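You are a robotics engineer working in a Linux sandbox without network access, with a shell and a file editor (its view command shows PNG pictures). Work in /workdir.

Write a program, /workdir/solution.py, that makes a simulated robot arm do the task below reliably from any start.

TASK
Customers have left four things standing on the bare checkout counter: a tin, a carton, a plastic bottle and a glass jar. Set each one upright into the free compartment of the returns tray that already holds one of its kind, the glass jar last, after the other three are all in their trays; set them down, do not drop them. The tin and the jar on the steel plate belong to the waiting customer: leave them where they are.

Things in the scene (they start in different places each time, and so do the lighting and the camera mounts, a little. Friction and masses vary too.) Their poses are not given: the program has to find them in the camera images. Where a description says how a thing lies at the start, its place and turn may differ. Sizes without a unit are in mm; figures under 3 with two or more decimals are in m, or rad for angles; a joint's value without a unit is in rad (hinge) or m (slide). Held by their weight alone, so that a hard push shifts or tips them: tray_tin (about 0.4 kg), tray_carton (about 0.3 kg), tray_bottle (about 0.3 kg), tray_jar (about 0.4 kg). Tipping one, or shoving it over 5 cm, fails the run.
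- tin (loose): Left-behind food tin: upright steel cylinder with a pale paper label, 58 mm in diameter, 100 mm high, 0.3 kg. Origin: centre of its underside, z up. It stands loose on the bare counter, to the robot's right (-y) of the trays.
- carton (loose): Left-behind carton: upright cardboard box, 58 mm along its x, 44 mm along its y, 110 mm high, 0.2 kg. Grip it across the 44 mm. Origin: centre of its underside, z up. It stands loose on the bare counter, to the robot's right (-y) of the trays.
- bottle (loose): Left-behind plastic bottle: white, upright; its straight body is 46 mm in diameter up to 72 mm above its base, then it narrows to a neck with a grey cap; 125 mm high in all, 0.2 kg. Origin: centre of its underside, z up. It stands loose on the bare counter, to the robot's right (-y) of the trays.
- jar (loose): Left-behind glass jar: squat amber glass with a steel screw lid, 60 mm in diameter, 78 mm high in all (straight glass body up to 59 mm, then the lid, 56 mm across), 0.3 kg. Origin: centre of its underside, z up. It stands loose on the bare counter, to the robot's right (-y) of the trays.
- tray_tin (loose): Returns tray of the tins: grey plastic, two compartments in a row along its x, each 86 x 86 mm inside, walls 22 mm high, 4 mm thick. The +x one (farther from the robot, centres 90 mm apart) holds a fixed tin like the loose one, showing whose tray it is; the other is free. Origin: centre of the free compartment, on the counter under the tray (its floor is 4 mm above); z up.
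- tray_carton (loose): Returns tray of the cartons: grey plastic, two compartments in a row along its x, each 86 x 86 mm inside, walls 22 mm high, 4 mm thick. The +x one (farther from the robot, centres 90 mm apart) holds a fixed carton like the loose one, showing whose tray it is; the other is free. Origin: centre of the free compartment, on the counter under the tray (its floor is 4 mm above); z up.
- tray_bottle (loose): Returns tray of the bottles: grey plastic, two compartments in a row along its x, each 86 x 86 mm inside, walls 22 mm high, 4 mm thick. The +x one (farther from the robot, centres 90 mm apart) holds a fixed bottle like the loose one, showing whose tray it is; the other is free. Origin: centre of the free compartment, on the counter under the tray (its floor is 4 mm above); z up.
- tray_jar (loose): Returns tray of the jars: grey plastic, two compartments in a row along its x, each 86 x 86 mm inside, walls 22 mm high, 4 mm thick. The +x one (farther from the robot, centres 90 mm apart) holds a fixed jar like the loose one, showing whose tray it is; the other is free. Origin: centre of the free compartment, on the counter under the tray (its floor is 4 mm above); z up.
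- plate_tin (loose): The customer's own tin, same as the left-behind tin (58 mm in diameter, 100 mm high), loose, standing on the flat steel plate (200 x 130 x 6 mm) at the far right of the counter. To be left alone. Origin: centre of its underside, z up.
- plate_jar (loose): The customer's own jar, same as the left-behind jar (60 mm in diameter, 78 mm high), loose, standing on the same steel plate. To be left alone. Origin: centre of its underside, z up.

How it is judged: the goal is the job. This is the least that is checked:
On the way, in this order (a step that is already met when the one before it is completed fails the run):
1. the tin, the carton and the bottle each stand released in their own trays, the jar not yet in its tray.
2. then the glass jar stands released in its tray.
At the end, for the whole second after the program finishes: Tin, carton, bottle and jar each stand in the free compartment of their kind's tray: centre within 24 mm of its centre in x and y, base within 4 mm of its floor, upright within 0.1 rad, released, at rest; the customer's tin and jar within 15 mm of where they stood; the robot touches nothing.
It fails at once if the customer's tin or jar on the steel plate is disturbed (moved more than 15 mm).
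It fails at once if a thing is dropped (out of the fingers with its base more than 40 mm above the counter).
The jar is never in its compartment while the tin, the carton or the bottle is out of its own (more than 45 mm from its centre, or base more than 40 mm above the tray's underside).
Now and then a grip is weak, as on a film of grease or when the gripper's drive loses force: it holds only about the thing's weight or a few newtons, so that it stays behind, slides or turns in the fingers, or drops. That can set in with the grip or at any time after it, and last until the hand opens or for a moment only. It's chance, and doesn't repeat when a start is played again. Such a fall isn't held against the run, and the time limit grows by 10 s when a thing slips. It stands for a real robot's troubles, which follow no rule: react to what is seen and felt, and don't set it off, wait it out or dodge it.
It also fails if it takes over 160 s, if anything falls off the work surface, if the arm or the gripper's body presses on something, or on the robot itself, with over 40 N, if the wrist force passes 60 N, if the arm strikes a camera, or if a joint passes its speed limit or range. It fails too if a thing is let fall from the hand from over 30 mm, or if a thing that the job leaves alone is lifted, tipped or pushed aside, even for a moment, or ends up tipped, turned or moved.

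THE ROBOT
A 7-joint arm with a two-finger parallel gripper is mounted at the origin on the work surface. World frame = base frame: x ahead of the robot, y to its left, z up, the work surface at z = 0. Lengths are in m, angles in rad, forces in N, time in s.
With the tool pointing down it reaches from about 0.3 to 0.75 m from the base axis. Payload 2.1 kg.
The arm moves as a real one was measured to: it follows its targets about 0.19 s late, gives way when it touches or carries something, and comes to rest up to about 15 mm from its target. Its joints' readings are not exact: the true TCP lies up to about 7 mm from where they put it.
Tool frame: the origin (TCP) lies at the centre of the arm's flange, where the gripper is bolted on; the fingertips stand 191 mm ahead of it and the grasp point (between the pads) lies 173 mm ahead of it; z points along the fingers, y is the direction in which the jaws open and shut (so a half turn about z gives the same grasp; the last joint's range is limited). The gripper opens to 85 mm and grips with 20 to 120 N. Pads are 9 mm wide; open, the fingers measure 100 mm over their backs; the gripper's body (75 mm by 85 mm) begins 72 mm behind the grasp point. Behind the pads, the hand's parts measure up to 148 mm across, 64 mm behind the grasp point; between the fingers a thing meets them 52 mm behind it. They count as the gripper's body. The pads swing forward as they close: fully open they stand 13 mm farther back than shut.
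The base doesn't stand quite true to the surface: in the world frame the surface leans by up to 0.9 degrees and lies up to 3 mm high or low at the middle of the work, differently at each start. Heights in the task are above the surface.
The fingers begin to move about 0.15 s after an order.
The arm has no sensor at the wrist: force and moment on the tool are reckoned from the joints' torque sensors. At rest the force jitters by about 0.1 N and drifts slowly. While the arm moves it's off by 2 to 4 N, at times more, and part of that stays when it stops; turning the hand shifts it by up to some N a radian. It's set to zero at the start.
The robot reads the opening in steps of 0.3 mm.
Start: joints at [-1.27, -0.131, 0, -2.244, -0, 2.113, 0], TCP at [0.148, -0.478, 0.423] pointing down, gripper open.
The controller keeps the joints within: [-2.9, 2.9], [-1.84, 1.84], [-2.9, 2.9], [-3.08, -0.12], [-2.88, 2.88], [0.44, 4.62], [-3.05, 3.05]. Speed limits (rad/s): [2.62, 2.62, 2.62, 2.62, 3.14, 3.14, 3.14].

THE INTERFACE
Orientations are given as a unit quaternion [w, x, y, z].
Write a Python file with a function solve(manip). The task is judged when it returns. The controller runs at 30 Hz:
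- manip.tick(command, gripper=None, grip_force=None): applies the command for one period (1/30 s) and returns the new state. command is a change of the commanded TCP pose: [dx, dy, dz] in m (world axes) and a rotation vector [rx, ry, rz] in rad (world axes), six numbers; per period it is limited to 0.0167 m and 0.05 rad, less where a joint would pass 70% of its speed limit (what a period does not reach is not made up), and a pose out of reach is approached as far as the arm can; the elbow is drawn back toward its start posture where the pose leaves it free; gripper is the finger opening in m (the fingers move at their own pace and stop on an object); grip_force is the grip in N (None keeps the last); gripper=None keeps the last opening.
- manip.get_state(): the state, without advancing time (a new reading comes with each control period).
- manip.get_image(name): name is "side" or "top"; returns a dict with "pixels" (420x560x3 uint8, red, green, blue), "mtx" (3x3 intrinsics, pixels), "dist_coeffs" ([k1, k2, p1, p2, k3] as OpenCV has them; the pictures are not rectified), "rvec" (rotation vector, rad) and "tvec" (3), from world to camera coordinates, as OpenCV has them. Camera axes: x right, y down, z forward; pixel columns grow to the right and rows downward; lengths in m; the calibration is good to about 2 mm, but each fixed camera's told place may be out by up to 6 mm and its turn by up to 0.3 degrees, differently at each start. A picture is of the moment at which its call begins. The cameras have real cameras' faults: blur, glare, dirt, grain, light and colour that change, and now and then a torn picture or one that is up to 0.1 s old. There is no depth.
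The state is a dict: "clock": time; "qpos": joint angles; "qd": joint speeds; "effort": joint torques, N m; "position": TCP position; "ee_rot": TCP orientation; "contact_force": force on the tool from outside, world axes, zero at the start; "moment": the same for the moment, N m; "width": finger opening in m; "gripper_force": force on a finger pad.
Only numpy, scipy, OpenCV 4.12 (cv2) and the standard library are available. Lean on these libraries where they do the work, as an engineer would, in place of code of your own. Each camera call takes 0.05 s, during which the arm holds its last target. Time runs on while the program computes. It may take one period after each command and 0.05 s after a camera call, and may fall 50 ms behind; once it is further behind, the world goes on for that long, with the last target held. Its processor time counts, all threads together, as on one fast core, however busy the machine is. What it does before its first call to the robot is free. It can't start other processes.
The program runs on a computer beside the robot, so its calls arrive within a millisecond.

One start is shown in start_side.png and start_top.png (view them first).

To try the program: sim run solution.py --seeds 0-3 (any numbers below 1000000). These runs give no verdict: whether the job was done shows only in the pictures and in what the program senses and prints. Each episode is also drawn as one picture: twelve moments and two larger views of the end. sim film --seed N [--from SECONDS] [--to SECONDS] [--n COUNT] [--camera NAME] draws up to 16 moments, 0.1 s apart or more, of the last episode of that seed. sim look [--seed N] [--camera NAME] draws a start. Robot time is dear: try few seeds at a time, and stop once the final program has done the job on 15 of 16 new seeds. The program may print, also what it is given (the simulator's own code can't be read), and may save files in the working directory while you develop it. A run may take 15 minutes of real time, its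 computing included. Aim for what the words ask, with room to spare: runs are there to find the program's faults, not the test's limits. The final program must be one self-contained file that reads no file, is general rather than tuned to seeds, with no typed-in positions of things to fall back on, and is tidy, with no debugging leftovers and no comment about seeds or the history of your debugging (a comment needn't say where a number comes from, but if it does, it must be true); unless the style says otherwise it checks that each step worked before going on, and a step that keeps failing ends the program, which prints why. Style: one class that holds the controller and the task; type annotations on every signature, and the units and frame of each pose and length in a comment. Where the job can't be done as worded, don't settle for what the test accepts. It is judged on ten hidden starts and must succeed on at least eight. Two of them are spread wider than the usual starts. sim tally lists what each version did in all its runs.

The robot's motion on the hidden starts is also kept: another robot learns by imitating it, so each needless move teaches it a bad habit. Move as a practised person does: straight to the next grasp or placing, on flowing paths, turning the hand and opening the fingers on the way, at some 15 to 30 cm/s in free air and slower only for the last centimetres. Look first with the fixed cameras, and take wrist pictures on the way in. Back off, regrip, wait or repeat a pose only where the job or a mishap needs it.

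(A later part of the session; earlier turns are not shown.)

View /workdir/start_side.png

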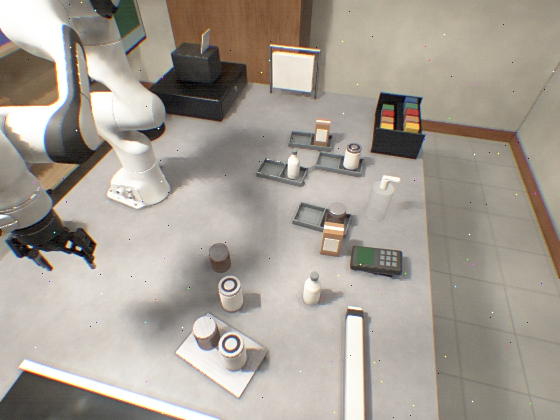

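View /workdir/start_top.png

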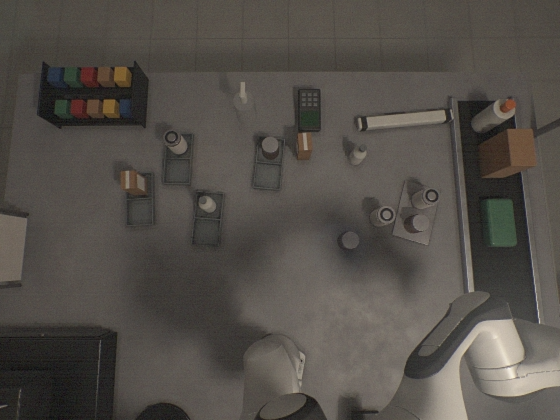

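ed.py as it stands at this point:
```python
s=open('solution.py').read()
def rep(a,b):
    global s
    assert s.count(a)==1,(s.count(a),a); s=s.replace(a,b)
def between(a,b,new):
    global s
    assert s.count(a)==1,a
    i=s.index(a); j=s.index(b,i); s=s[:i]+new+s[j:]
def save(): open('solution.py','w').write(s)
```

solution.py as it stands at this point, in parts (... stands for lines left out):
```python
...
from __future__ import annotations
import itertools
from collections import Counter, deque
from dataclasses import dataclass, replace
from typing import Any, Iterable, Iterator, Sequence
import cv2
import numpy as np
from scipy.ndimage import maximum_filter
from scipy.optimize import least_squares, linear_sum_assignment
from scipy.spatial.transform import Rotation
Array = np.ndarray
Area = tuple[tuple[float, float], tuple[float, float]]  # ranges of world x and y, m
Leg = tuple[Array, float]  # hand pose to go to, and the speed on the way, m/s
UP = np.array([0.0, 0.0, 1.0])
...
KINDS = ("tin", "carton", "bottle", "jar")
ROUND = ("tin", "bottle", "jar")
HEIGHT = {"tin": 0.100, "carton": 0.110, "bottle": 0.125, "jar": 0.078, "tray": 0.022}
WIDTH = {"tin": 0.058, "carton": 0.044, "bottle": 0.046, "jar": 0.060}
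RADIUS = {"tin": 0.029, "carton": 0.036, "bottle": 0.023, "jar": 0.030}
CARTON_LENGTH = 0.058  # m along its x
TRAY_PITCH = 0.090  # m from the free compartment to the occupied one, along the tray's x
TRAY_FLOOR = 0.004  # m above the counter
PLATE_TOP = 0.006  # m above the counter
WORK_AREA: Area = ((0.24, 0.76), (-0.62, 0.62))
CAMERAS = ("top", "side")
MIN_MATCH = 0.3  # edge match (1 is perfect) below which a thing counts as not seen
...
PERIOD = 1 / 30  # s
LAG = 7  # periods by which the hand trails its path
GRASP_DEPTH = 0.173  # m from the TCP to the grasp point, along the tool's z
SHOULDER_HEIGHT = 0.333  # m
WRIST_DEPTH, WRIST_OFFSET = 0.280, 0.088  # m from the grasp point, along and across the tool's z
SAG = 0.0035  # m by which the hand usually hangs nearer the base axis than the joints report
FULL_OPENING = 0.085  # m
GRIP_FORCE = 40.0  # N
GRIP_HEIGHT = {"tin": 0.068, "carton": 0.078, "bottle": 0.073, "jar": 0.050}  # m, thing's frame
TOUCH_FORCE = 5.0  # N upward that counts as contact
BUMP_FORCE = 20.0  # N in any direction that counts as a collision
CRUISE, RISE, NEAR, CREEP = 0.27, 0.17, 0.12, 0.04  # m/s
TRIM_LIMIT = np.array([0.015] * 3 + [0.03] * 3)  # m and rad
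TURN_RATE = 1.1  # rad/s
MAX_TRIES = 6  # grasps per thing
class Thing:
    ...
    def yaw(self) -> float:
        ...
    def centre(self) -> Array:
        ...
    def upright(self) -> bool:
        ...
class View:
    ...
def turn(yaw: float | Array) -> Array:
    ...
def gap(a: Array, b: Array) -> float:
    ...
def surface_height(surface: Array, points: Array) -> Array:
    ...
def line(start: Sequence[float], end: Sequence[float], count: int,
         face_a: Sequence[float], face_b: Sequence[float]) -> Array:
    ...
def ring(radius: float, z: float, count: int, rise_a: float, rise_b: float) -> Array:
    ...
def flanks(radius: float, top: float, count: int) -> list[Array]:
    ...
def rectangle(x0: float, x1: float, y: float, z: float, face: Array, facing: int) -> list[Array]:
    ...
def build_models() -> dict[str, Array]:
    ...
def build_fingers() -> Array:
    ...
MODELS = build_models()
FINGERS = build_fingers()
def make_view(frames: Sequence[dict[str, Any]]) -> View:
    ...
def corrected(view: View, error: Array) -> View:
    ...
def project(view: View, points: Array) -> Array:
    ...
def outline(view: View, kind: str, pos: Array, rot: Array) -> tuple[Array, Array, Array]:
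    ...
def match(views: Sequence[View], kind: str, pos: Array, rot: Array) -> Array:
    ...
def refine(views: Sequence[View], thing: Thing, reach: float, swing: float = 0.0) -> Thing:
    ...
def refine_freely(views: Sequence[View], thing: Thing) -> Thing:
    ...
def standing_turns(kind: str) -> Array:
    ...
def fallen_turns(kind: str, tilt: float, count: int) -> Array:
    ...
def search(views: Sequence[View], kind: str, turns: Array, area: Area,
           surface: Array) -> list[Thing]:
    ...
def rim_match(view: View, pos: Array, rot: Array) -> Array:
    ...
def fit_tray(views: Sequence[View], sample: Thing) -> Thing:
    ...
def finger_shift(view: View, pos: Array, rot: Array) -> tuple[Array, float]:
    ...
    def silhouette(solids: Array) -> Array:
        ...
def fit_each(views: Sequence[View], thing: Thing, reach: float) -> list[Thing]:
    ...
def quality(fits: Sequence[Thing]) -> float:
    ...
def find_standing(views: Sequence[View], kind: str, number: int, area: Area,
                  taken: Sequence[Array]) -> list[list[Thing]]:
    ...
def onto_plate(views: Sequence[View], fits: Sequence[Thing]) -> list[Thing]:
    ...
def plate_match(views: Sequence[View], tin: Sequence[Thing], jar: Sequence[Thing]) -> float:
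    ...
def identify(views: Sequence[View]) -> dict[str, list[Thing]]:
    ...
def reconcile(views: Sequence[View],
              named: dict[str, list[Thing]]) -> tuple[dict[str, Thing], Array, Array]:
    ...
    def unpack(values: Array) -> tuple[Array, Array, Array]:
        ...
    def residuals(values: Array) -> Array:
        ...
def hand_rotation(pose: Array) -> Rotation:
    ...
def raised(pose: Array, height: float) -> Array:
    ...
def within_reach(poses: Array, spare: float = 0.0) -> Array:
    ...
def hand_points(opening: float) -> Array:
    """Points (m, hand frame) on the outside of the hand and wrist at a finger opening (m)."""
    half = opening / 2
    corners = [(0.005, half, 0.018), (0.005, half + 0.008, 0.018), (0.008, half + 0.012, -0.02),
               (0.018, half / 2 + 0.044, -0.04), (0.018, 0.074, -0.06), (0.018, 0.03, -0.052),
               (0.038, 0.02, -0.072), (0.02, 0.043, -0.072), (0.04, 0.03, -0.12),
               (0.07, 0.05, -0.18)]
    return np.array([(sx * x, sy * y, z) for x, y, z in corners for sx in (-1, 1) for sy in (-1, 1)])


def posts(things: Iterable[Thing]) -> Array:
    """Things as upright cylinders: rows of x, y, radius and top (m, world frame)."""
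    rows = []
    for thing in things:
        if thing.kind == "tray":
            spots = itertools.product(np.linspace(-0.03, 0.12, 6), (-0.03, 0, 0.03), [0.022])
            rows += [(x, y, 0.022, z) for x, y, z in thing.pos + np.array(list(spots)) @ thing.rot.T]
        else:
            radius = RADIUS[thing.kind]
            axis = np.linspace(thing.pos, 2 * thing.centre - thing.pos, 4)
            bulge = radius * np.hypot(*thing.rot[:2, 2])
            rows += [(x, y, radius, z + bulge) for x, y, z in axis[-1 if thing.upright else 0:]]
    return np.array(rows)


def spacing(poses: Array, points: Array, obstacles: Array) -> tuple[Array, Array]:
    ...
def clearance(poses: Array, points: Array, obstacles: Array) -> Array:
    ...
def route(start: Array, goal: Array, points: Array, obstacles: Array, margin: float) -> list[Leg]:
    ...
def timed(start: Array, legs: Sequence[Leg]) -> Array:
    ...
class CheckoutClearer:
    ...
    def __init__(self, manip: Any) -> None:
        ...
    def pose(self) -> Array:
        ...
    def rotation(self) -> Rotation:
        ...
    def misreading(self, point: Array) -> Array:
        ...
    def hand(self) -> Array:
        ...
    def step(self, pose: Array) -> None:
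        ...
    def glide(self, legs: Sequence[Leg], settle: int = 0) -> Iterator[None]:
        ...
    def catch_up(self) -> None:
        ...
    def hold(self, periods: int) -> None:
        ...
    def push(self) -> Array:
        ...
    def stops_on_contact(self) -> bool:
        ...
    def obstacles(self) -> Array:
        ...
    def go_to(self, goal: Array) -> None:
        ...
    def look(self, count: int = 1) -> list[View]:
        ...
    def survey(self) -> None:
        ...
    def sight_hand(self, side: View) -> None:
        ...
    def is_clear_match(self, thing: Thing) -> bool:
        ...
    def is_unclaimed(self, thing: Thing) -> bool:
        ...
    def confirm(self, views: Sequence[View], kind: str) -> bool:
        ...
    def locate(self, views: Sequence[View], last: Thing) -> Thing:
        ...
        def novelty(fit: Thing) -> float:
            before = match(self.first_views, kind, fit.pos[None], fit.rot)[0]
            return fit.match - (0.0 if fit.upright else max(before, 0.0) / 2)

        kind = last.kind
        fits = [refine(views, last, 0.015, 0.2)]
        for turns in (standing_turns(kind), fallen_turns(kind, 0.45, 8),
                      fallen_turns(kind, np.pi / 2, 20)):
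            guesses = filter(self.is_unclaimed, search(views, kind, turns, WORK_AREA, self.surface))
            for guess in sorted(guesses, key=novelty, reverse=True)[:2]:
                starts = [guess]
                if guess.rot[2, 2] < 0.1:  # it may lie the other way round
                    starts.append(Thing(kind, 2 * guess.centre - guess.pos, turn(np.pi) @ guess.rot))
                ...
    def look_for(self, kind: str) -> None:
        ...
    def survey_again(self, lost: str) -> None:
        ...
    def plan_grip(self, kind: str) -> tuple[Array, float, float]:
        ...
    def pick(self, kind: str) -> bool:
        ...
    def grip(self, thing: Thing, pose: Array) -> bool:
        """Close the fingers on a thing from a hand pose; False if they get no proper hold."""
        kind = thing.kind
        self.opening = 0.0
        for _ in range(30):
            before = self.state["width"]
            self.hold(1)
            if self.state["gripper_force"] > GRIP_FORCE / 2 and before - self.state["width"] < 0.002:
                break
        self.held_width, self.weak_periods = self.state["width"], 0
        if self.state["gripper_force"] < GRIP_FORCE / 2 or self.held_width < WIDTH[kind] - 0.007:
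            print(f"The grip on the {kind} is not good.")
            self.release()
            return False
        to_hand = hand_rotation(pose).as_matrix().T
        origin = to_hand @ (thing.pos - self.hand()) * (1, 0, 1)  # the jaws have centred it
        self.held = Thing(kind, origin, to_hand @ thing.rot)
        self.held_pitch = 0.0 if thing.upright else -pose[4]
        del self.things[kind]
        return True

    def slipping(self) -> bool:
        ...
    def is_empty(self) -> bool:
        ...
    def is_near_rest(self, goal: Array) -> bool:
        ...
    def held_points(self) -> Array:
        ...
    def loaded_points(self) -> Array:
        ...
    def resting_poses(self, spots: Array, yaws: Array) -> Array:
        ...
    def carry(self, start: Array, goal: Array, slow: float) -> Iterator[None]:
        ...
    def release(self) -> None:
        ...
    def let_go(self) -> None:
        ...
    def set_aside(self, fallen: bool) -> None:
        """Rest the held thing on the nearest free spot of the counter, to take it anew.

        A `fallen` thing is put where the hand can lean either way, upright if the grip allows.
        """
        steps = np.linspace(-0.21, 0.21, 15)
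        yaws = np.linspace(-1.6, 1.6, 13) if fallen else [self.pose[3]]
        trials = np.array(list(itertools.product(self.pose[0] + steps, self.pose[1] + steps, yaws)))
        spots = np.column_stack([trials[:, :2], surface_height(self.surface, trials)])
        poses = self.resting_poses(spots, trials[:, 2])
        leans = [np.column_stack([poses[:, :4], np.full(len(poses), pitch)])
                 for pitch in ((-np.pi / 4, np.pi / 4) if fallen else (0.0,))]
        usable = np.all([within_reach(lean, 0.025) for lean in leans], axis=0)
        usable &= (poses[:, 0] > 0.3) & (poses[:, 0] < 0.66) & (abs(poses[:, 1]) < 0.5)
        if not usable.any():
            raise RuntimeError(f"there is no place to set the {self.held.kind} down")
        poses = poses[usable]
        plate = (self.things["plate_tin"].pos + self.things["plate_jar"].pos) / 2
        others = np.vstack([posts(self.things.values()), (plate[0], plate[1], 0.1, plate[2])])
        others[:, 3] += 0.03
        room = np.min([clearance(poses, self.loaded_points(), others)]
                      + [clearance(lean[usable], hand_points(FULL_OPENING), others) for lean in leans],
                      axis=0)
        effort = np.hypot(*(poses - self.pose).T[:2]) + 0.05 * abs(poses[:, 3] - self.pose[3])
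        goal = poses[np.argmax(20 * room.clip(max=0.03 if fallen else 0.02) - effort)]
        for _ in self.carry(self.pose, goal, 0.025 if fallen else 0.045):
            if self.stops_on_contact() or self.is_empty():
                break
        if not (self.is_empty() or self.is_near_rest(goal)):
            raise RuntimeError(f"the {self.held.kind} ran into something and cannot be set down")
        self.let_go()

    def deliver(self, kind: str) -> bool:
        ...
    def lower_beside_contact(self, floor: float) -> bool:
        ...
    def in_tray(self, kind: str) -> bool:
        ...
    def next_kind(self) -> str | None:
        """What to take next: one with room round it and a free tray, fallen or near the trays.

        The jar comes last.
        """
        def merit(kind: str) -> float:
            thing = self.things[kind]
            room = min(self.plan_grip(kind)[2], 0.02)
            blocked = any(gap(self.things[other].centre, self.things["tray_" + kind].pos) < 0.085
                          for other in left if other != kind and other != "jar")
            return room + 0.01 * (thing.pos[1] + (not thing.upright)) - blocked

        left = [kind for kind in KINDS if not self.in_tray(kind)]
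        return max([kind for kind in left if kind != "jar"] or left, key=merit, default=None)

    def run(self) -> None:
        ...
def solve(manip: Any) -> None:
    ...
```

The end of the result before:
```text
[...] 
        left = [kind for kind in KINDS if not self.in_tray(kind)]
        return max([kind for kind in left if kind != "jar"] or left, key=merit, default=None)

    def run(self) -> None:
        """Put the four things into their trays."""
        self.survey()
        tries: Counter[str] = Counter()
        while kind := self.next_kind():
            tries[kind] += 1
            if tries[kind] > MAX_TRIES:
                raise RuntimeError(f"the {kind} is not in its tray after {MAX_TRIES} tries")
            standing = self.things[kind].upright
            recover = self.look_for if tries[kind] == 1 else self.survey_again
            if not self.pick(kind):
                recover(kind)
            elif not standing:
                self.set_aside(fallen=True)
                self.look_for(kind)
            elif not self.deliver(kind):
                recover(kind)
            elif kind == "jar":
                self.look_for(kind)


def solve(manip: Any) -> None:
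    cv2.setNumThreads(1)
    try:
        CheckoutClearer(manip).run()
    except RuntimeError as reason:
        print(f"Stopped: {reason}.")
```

```bash
cd /workdir && tail -8 solution.py; cat hooks.py; awk 'length>100{print FILENAME": "FNR": "length}' solution.py; ls logs2 | head -60; python -m pyflakes solution.py; sim tally | tail -30
```

```text
def solve(manip: Any) -> None:
    cv2.setNumThreads(1)
    try:
        CheckoutClearer(manip).run()
    except RuntimeError as reason:
        print(f"Stopped: {reason}.")
    else:
        print("All four things were seen standing in their trays.")

# ---- development hooks
import pickle, time
Base=CheckoutClearer
class Dev(Base):
    def __init__(s,m):
        s.log=[]; s.tag=''; s.pics=[]; s.frames={'top':[],'side':[]}
        class P:
            def __getattr__(_,k): return getattr(m,k)
            def get_image(_,n):
                f=m.get_image(n); s.frames[n].append(f); s.pics.append((s.tag,s.state,n,f)); return f
        super().__init__(P())
    def step(s,p):
        super().step(p); s.log.append((s.tag,s.state,p,s.hand(),np.r_[s.trail[0][:3]-s.hand(),(hand_rotation(s.trail[0])*s.rotation().inv()).as_rotvec()],s.trim.copy()))
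    def pick(s,k):
        s.tag=k+' pick'; g,o,r=s.plan_grip(k); ok=super().pick(k)
        print('%s t%.1f ok%d room %.0f op %.0f yaw %.2f pitch %.2f err'%(k,s.state['clock'],ok,r*1000,o*1000,g[3],g[4]),((s.hand()-g[:3])*1000).round(1),'off',(s.offset*1000).round(1),'w %.1f'%(s.state['width']*1000)); s.tag=k+' carry'; return ok
    def let_go(s):
        k=s.held.kind; b=s.hand()+s.rotation().apply(s.held.pos); F=s.push()[2]; w=s.state['width']; s.tag=k+' open'; super().let_go()
        print('    letgo t%.1f'%s.state['clock'],((b-s.things['tray_'+k].pos-UP*.004)*1000).round(1),'F %.1f w %.1f'%(F,w*1000))
    def confirm(s,v,k):
        ok=super().confirm(v,k); print('      confirm',k,ok,((s.things[k].pos-s.things['tray_'+k].pos)*1000).round(1)[:2],round(s.things[k].match,2)); return ok
    def locate(s,v,k):
        t=super().locate(v,k); print('      locate',k.kind,t.centre.round(3),t.rot[:,2].round(2),round(t.match,2)); return t
def solve(m):
    cv2.setNumThreads(1); np.set_printoptions(suppress=True); s=Dev(m)
    try: s.run(); print('DONE')
    except RuntimeError as e: print('STOPPED',e)
    finally:
        name='logs2/%d.pkl'%(time.time()*1000%1e8); print(name)
        pickle.dump(dict(log=s.log,pics=s.pics[:30],errors=s.camera_errors,surface=s.surface,T={k:(t.kind,t.pos,t.rot) for k,t in s.things.items()}),open(name,'wb'))
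solution.py: 525: 101
solution.py: 534: 101
solution.py: 798: 101
solution.py: 911: 101
solution.py: 1010: 103
19506677.pkl
19512282.pkl
19515542.pkl
19529406.pkl
19618836.pkl
19621049.pkl
19767320.pkl
19785806.pkl
20113024.pkl
20165536.pkl
20870309.pkl
20899937.pkl
21170192.pkl
21567164.pkl
22038223.pkl
22359903.pkl
22695978.pkl
22821290.pkl
22822870.pkl
22823997.pkl
22830252.pkl
22950784.pkl
22953217.pkl
22957463.pkl
23013295.pkl
versions 1-8: 44 runs
version 9, dev.py: 1 runs, on seeds 14; peak wrist force 21 N, highest fall 0 mm, largest shift of a thing to be left alone 0 mm
version 10, dev.py: 1 runs, on seeds 16; peak wrist force 9 N, highest fall 0 mm, largest shift of a thing to be left alone 0 mm
version 11, dev.py: 1 runs, on seeds 14; peak wrist force 16 N, highest fall 14 mm, largest shift of a thing to be left alone 0 mm
version 12, dev.py: 1 runs, on seeds 16; peak wrist force 4 N, highest fall 0 mm, largest shift of a thing to be left alone 0 mm
version 13, dev.py: 1 runs, on seeds 14; peak wrist force 20 N, highest fall 16 mm, largest shift of a thing to be left alone 0 mm
version 14, dev.py: 1 runs, on seeds 5; peak wrist force 0 N, highest fall 0 mm, largest shift of a thing to be left alone 0 mm
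version 15, dev.py: 1 runs, on seeds 14; peak wrist force 18 N, highest fall 14 mm, largest shift of a thing to be left alone 0 mm
version 16, dev.py: 1 runs, on seeds 14; peak wrist force 15 N, highest fall 9 mm, largest shift of a thing to be left alone 0 mm
version 17, dev.py: 1 runs, on seeds 7; peak wrist force 28 N, highest fall 28 mm, largest shift of a thing to be left alone 0 mm
version 18, dev.py: 1 runs, on seeds 16; peak wrist force 16 N, highest fall 11 mm, largest shift of a thing to be left alone 0 mm
version 19, dev.py: 1 runs, on seeds 7; peak wrist force 16 N, highest fall 0 mm, largest shift of a thing to be left alone 0 mm
version 20, dev.py: 8 runs, on seeds 17-24; peak wrist force 13 N, highest fall 0 mm, largest shift of a thing to be left alone 0 mm
The program as it stands hasn't run.
```

```bash
cd /workdir && cat > t8.py <<'E'
import pickle,glob,numpy as np
for f in sorted(glob.glob('logs2/*.pkl'))[-8:]+sorted(glob.glob('logs2/*.pkl'))[:6]:
    L=pickle.load(open(f,'rb'))['log']
    out=[]
    import itertools
    for tag,g in itertools.groupby(L,key=lambda r:r[0]):
        g=list(g)
        if 'carry' in tag:
            F=np.array([r[1]['gripper_force'] for r in g]); W=np.array([r[1]['width'] for r in g])*1000
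            out.append('%s F %.0f/%.0f/%.0f dw %.1f..%.1f'%(tag[:3],F[:3].min(),F[3:].min(),np.median(F),(W-W[0]).min(),(W-W[0]).max()))
    print(f[6:],' | '.join(out))
E
python t8.py
```

```text
22821290.pkl bot F 43/43/43 dw 0.0..0.0 | tin F 46/46/46 dw 0.0..0.0 | car F 41/41/41 dw 0.0..0.0 | jar F 46/46/46 dw 0.0..0.0
22822870.pkl bot F 43/43/43 dw 0.0..0.0 | car F 41/41/41 dw 0.0..0.0 | tin F 45/45/45 dw 0.0..0.0 | jar F 46/46/47 dw 0.0..0.0
22823997.pkl bot F 43/43/43 dw 0.0..0.0 | tin F 45/19/51 dw -0.3..0.6 | car F 41/41/41 dw 0.0..0.0 | jar F 45/45/45 dw 0.0..0.0
22830252.pkl bot F 43/43/43 dw 0.0..0.0 | tin F 45/45/45 dw 0.0..0.0 | car F 41/19/41 dw -0.3..0.6 | jar F 45/45/45 dw 0.0..0.0
22950784.pkl tin F 45/45/45 dw 0.0..0.0 | car F 41/41/41 dw 0.0..0.0 | bot F 42/41/41 dw -0.3..0.0 | jar F 47/47/47 dw 0.0..0.0
22953217.pkl car F 41/20/20 dw 0.0..0.3 | bot F 42/42/42 dw 0.0..0.0 | tin F 45/45/45 dw 0.0..0.0 | jar F 45/45/45 dw 0.0..0.0
22957463.pkl car F 41/41/41 dw 0.0..0.0 | bot F 42/23/24 dw 0.0..0.8 | tin F 46/46/46 dw 0.0..0.0 | jar F 47/47/47 dw 0.0..0.0
23013295.pkl bot F 43/43/43 dw 0.0..0.0 | tin F 44/44/44 dw 0.0..0.0 | car F 41/41/41 dw 0.0..0.0 | jar F 46/0/11 dw -58.4..0.8 | jar F 46/33/47 dw -0.3..0.3
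19506677.pkl bot F 44/44/44 dw 0.0..0.0 | tin F 46/46/46 dw 0.0..0.0 | car F 41/41/41 dw 0.0..0.0 | jar F 46/46/46 dw 0.0..0.0
19512282.pkl car F 41/41/41 dw 0.0..0.0 | tin F 44/44/44 dw 0.0..0.0 | bot F 42/42/42 dw 0.0..0.0 | jar F 47/47/47 dw 0.0..0.0
19515542.pkl bot F 38/38/38 dw 0.0..0.0 | tin F 44/43/43 dw 0.0..0.0 | car F 41/41/41 dw 0.0..0.0 | jar F 45/45/45 dw 0.0..0.0
19529406.pkl bot F 43/43/44 dw 0.0..0.0 | tin F 46/46/46 dw 0.0..0.0 | car F 41/8/41 dw 0.0..0.8 | jar F 46/46/46 dw 0.0..0.0
19618836.pkl tin F 45/45/45 dw 0.0..0.0 | car F 40/40/40 dw -0.3..0.0 | bot F 42/42/42 dw 0.0..0.0 | jar F 46/46/46 dw 0.0..0.0
19621049.pkl car F 41/41/41 dw 0.0..0.0 | bot F 43/43/43 dw 0.0..0.0 | tin F 45/45/45 dw 0.0..0.0 | jar F 46/46/46 dw 0.0..0.0
```

```bash
cd /workdir && cat > e9.py <<'E'
from ed import *
rep("""    return np.array([(sx * x, sy * y, z) for x, y, z in corners for sx in (-1, 1) for sy in (-1, 1)])""",
"""    return np.array([(sx * x, sy * y, z) for x, y, z in corners
                     for sx, sy in itertools.product((-1, 1), repeat=2)])""")
rep("""            spots = itertools.product(np.linspace(-0.03, 0.12, 6), (-0.03, 0, 0.03), [0.022])
            rows += [(x, y, 0.022, z) for x, y, z in thing.pos + np.array(list(spots)) @ thing.rot.T]""",
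"""            spots = [(x, y, HEIGHT["tray"]) for x in np.linspace(-0.03, 0.12, 6)
                     for y in (-0.03, 0, 0.03)]
            rows += [(x, y, 0.022, z) for x, y, z in thing.pos + np.array(spots) @ thing.rot.T]""")
rep("""                    starts.append(Thing(kind, 2 * guess.centre - guess.pos, turn(np.pi) @ guess.rot))""",
"""                    other_end = 2 * guess.centre - guess.pos
                    starts.append(Thing(kind, other_end, turn(np.pi) @ guess.rot))""")
rep("""            if self.state["gripper_force"] > GRIP_FORCE / 2 and before - self.state["width"] < 0.002:
                break""",
"""            stalled = before - self.state["width"] < 0.002
            if stalled and self.state["gripper_force"] > GRIP_FORCE / 2:
                break""")
rep("""        room = np.min([clearance(poses, self.loaded_points(), others)]
                      + [clearance(lean[usable], hand_points(FULL_OPENING), others) for lean in leans],
                      axis=0)""",
"""        to_retake = [clearance(lean[usable], hand_points(FULL_OPENING), others) for lean in leans]
        room = np.min([clearance(poses, self.loaded_points(), others), *to_retake], axis=0)""")
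rep('''        """What to take next: one with room round it and a free tray, fallen or near the trays.

        The jar comes last.
        """''','''        """What to take next, the jar last; None when all are in their trays.

        A thing with an unblocked tray and room round it goes first, then a fallen or a near one.
        """''')
save()
E
python e9.py && awk 'length>100{print FNR": "length}' solution.py; python -m pyflakes solution.py; sim run solution.py --seeds 100-103
```

```text
seed 100: ran (35.6 s, 0.32 s of it while the program computed)
  peaks (forces smoothed over 0.04 s; joint_speed as a share of its limit): {'wrist_N': 10.71, 'joint_speed': 0.28}
  printed:
    All four things were seen standing in their trays.
seed 101: ran (37.43 s, 0.38 s of it while the program computed)
  peaks (forces smoothed over 0.04 s; joint_speed as a share of its limit): {'wrist_N': 13.26, 'joint_speed': 0.31}
  printed:
    All four things were seen standing in their trays.
seed 102: ran (42.37 s, 0.32 s of it while the program computed)
  peaks (forces smoothed over 0.04 s; joint_speed as a share of its limit): {'wrist_N': 12.51, 'joint_speed': 0.41}
  printed:
    The carton slipped on the way.
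    All four things were seen standing in their trays.
seed 103: ran (34.62 s, 0.27 s of it while the program computed)
  peaks (forces smoothed over 0.04 s; joint_speed as a share of its limit): {'wrist_N': 12.11, 'joint_speed': 0.35}
  printed:
    All four things were seen standing in their trays.
seed 100 drawn, picture: /workdir/pics/film_67_100.png
seed 101 drawn, picture: /workdir/pics/film_67_101.png
seed 102 drawn, picture: /workdir/pics/film_67_102.png
seed 103 drawn, picture: /workdir/pics/film_67_103.png
4 run
```

View /workdir/pics/film_67_102.png

View /workdir/pics/film_67_100.png

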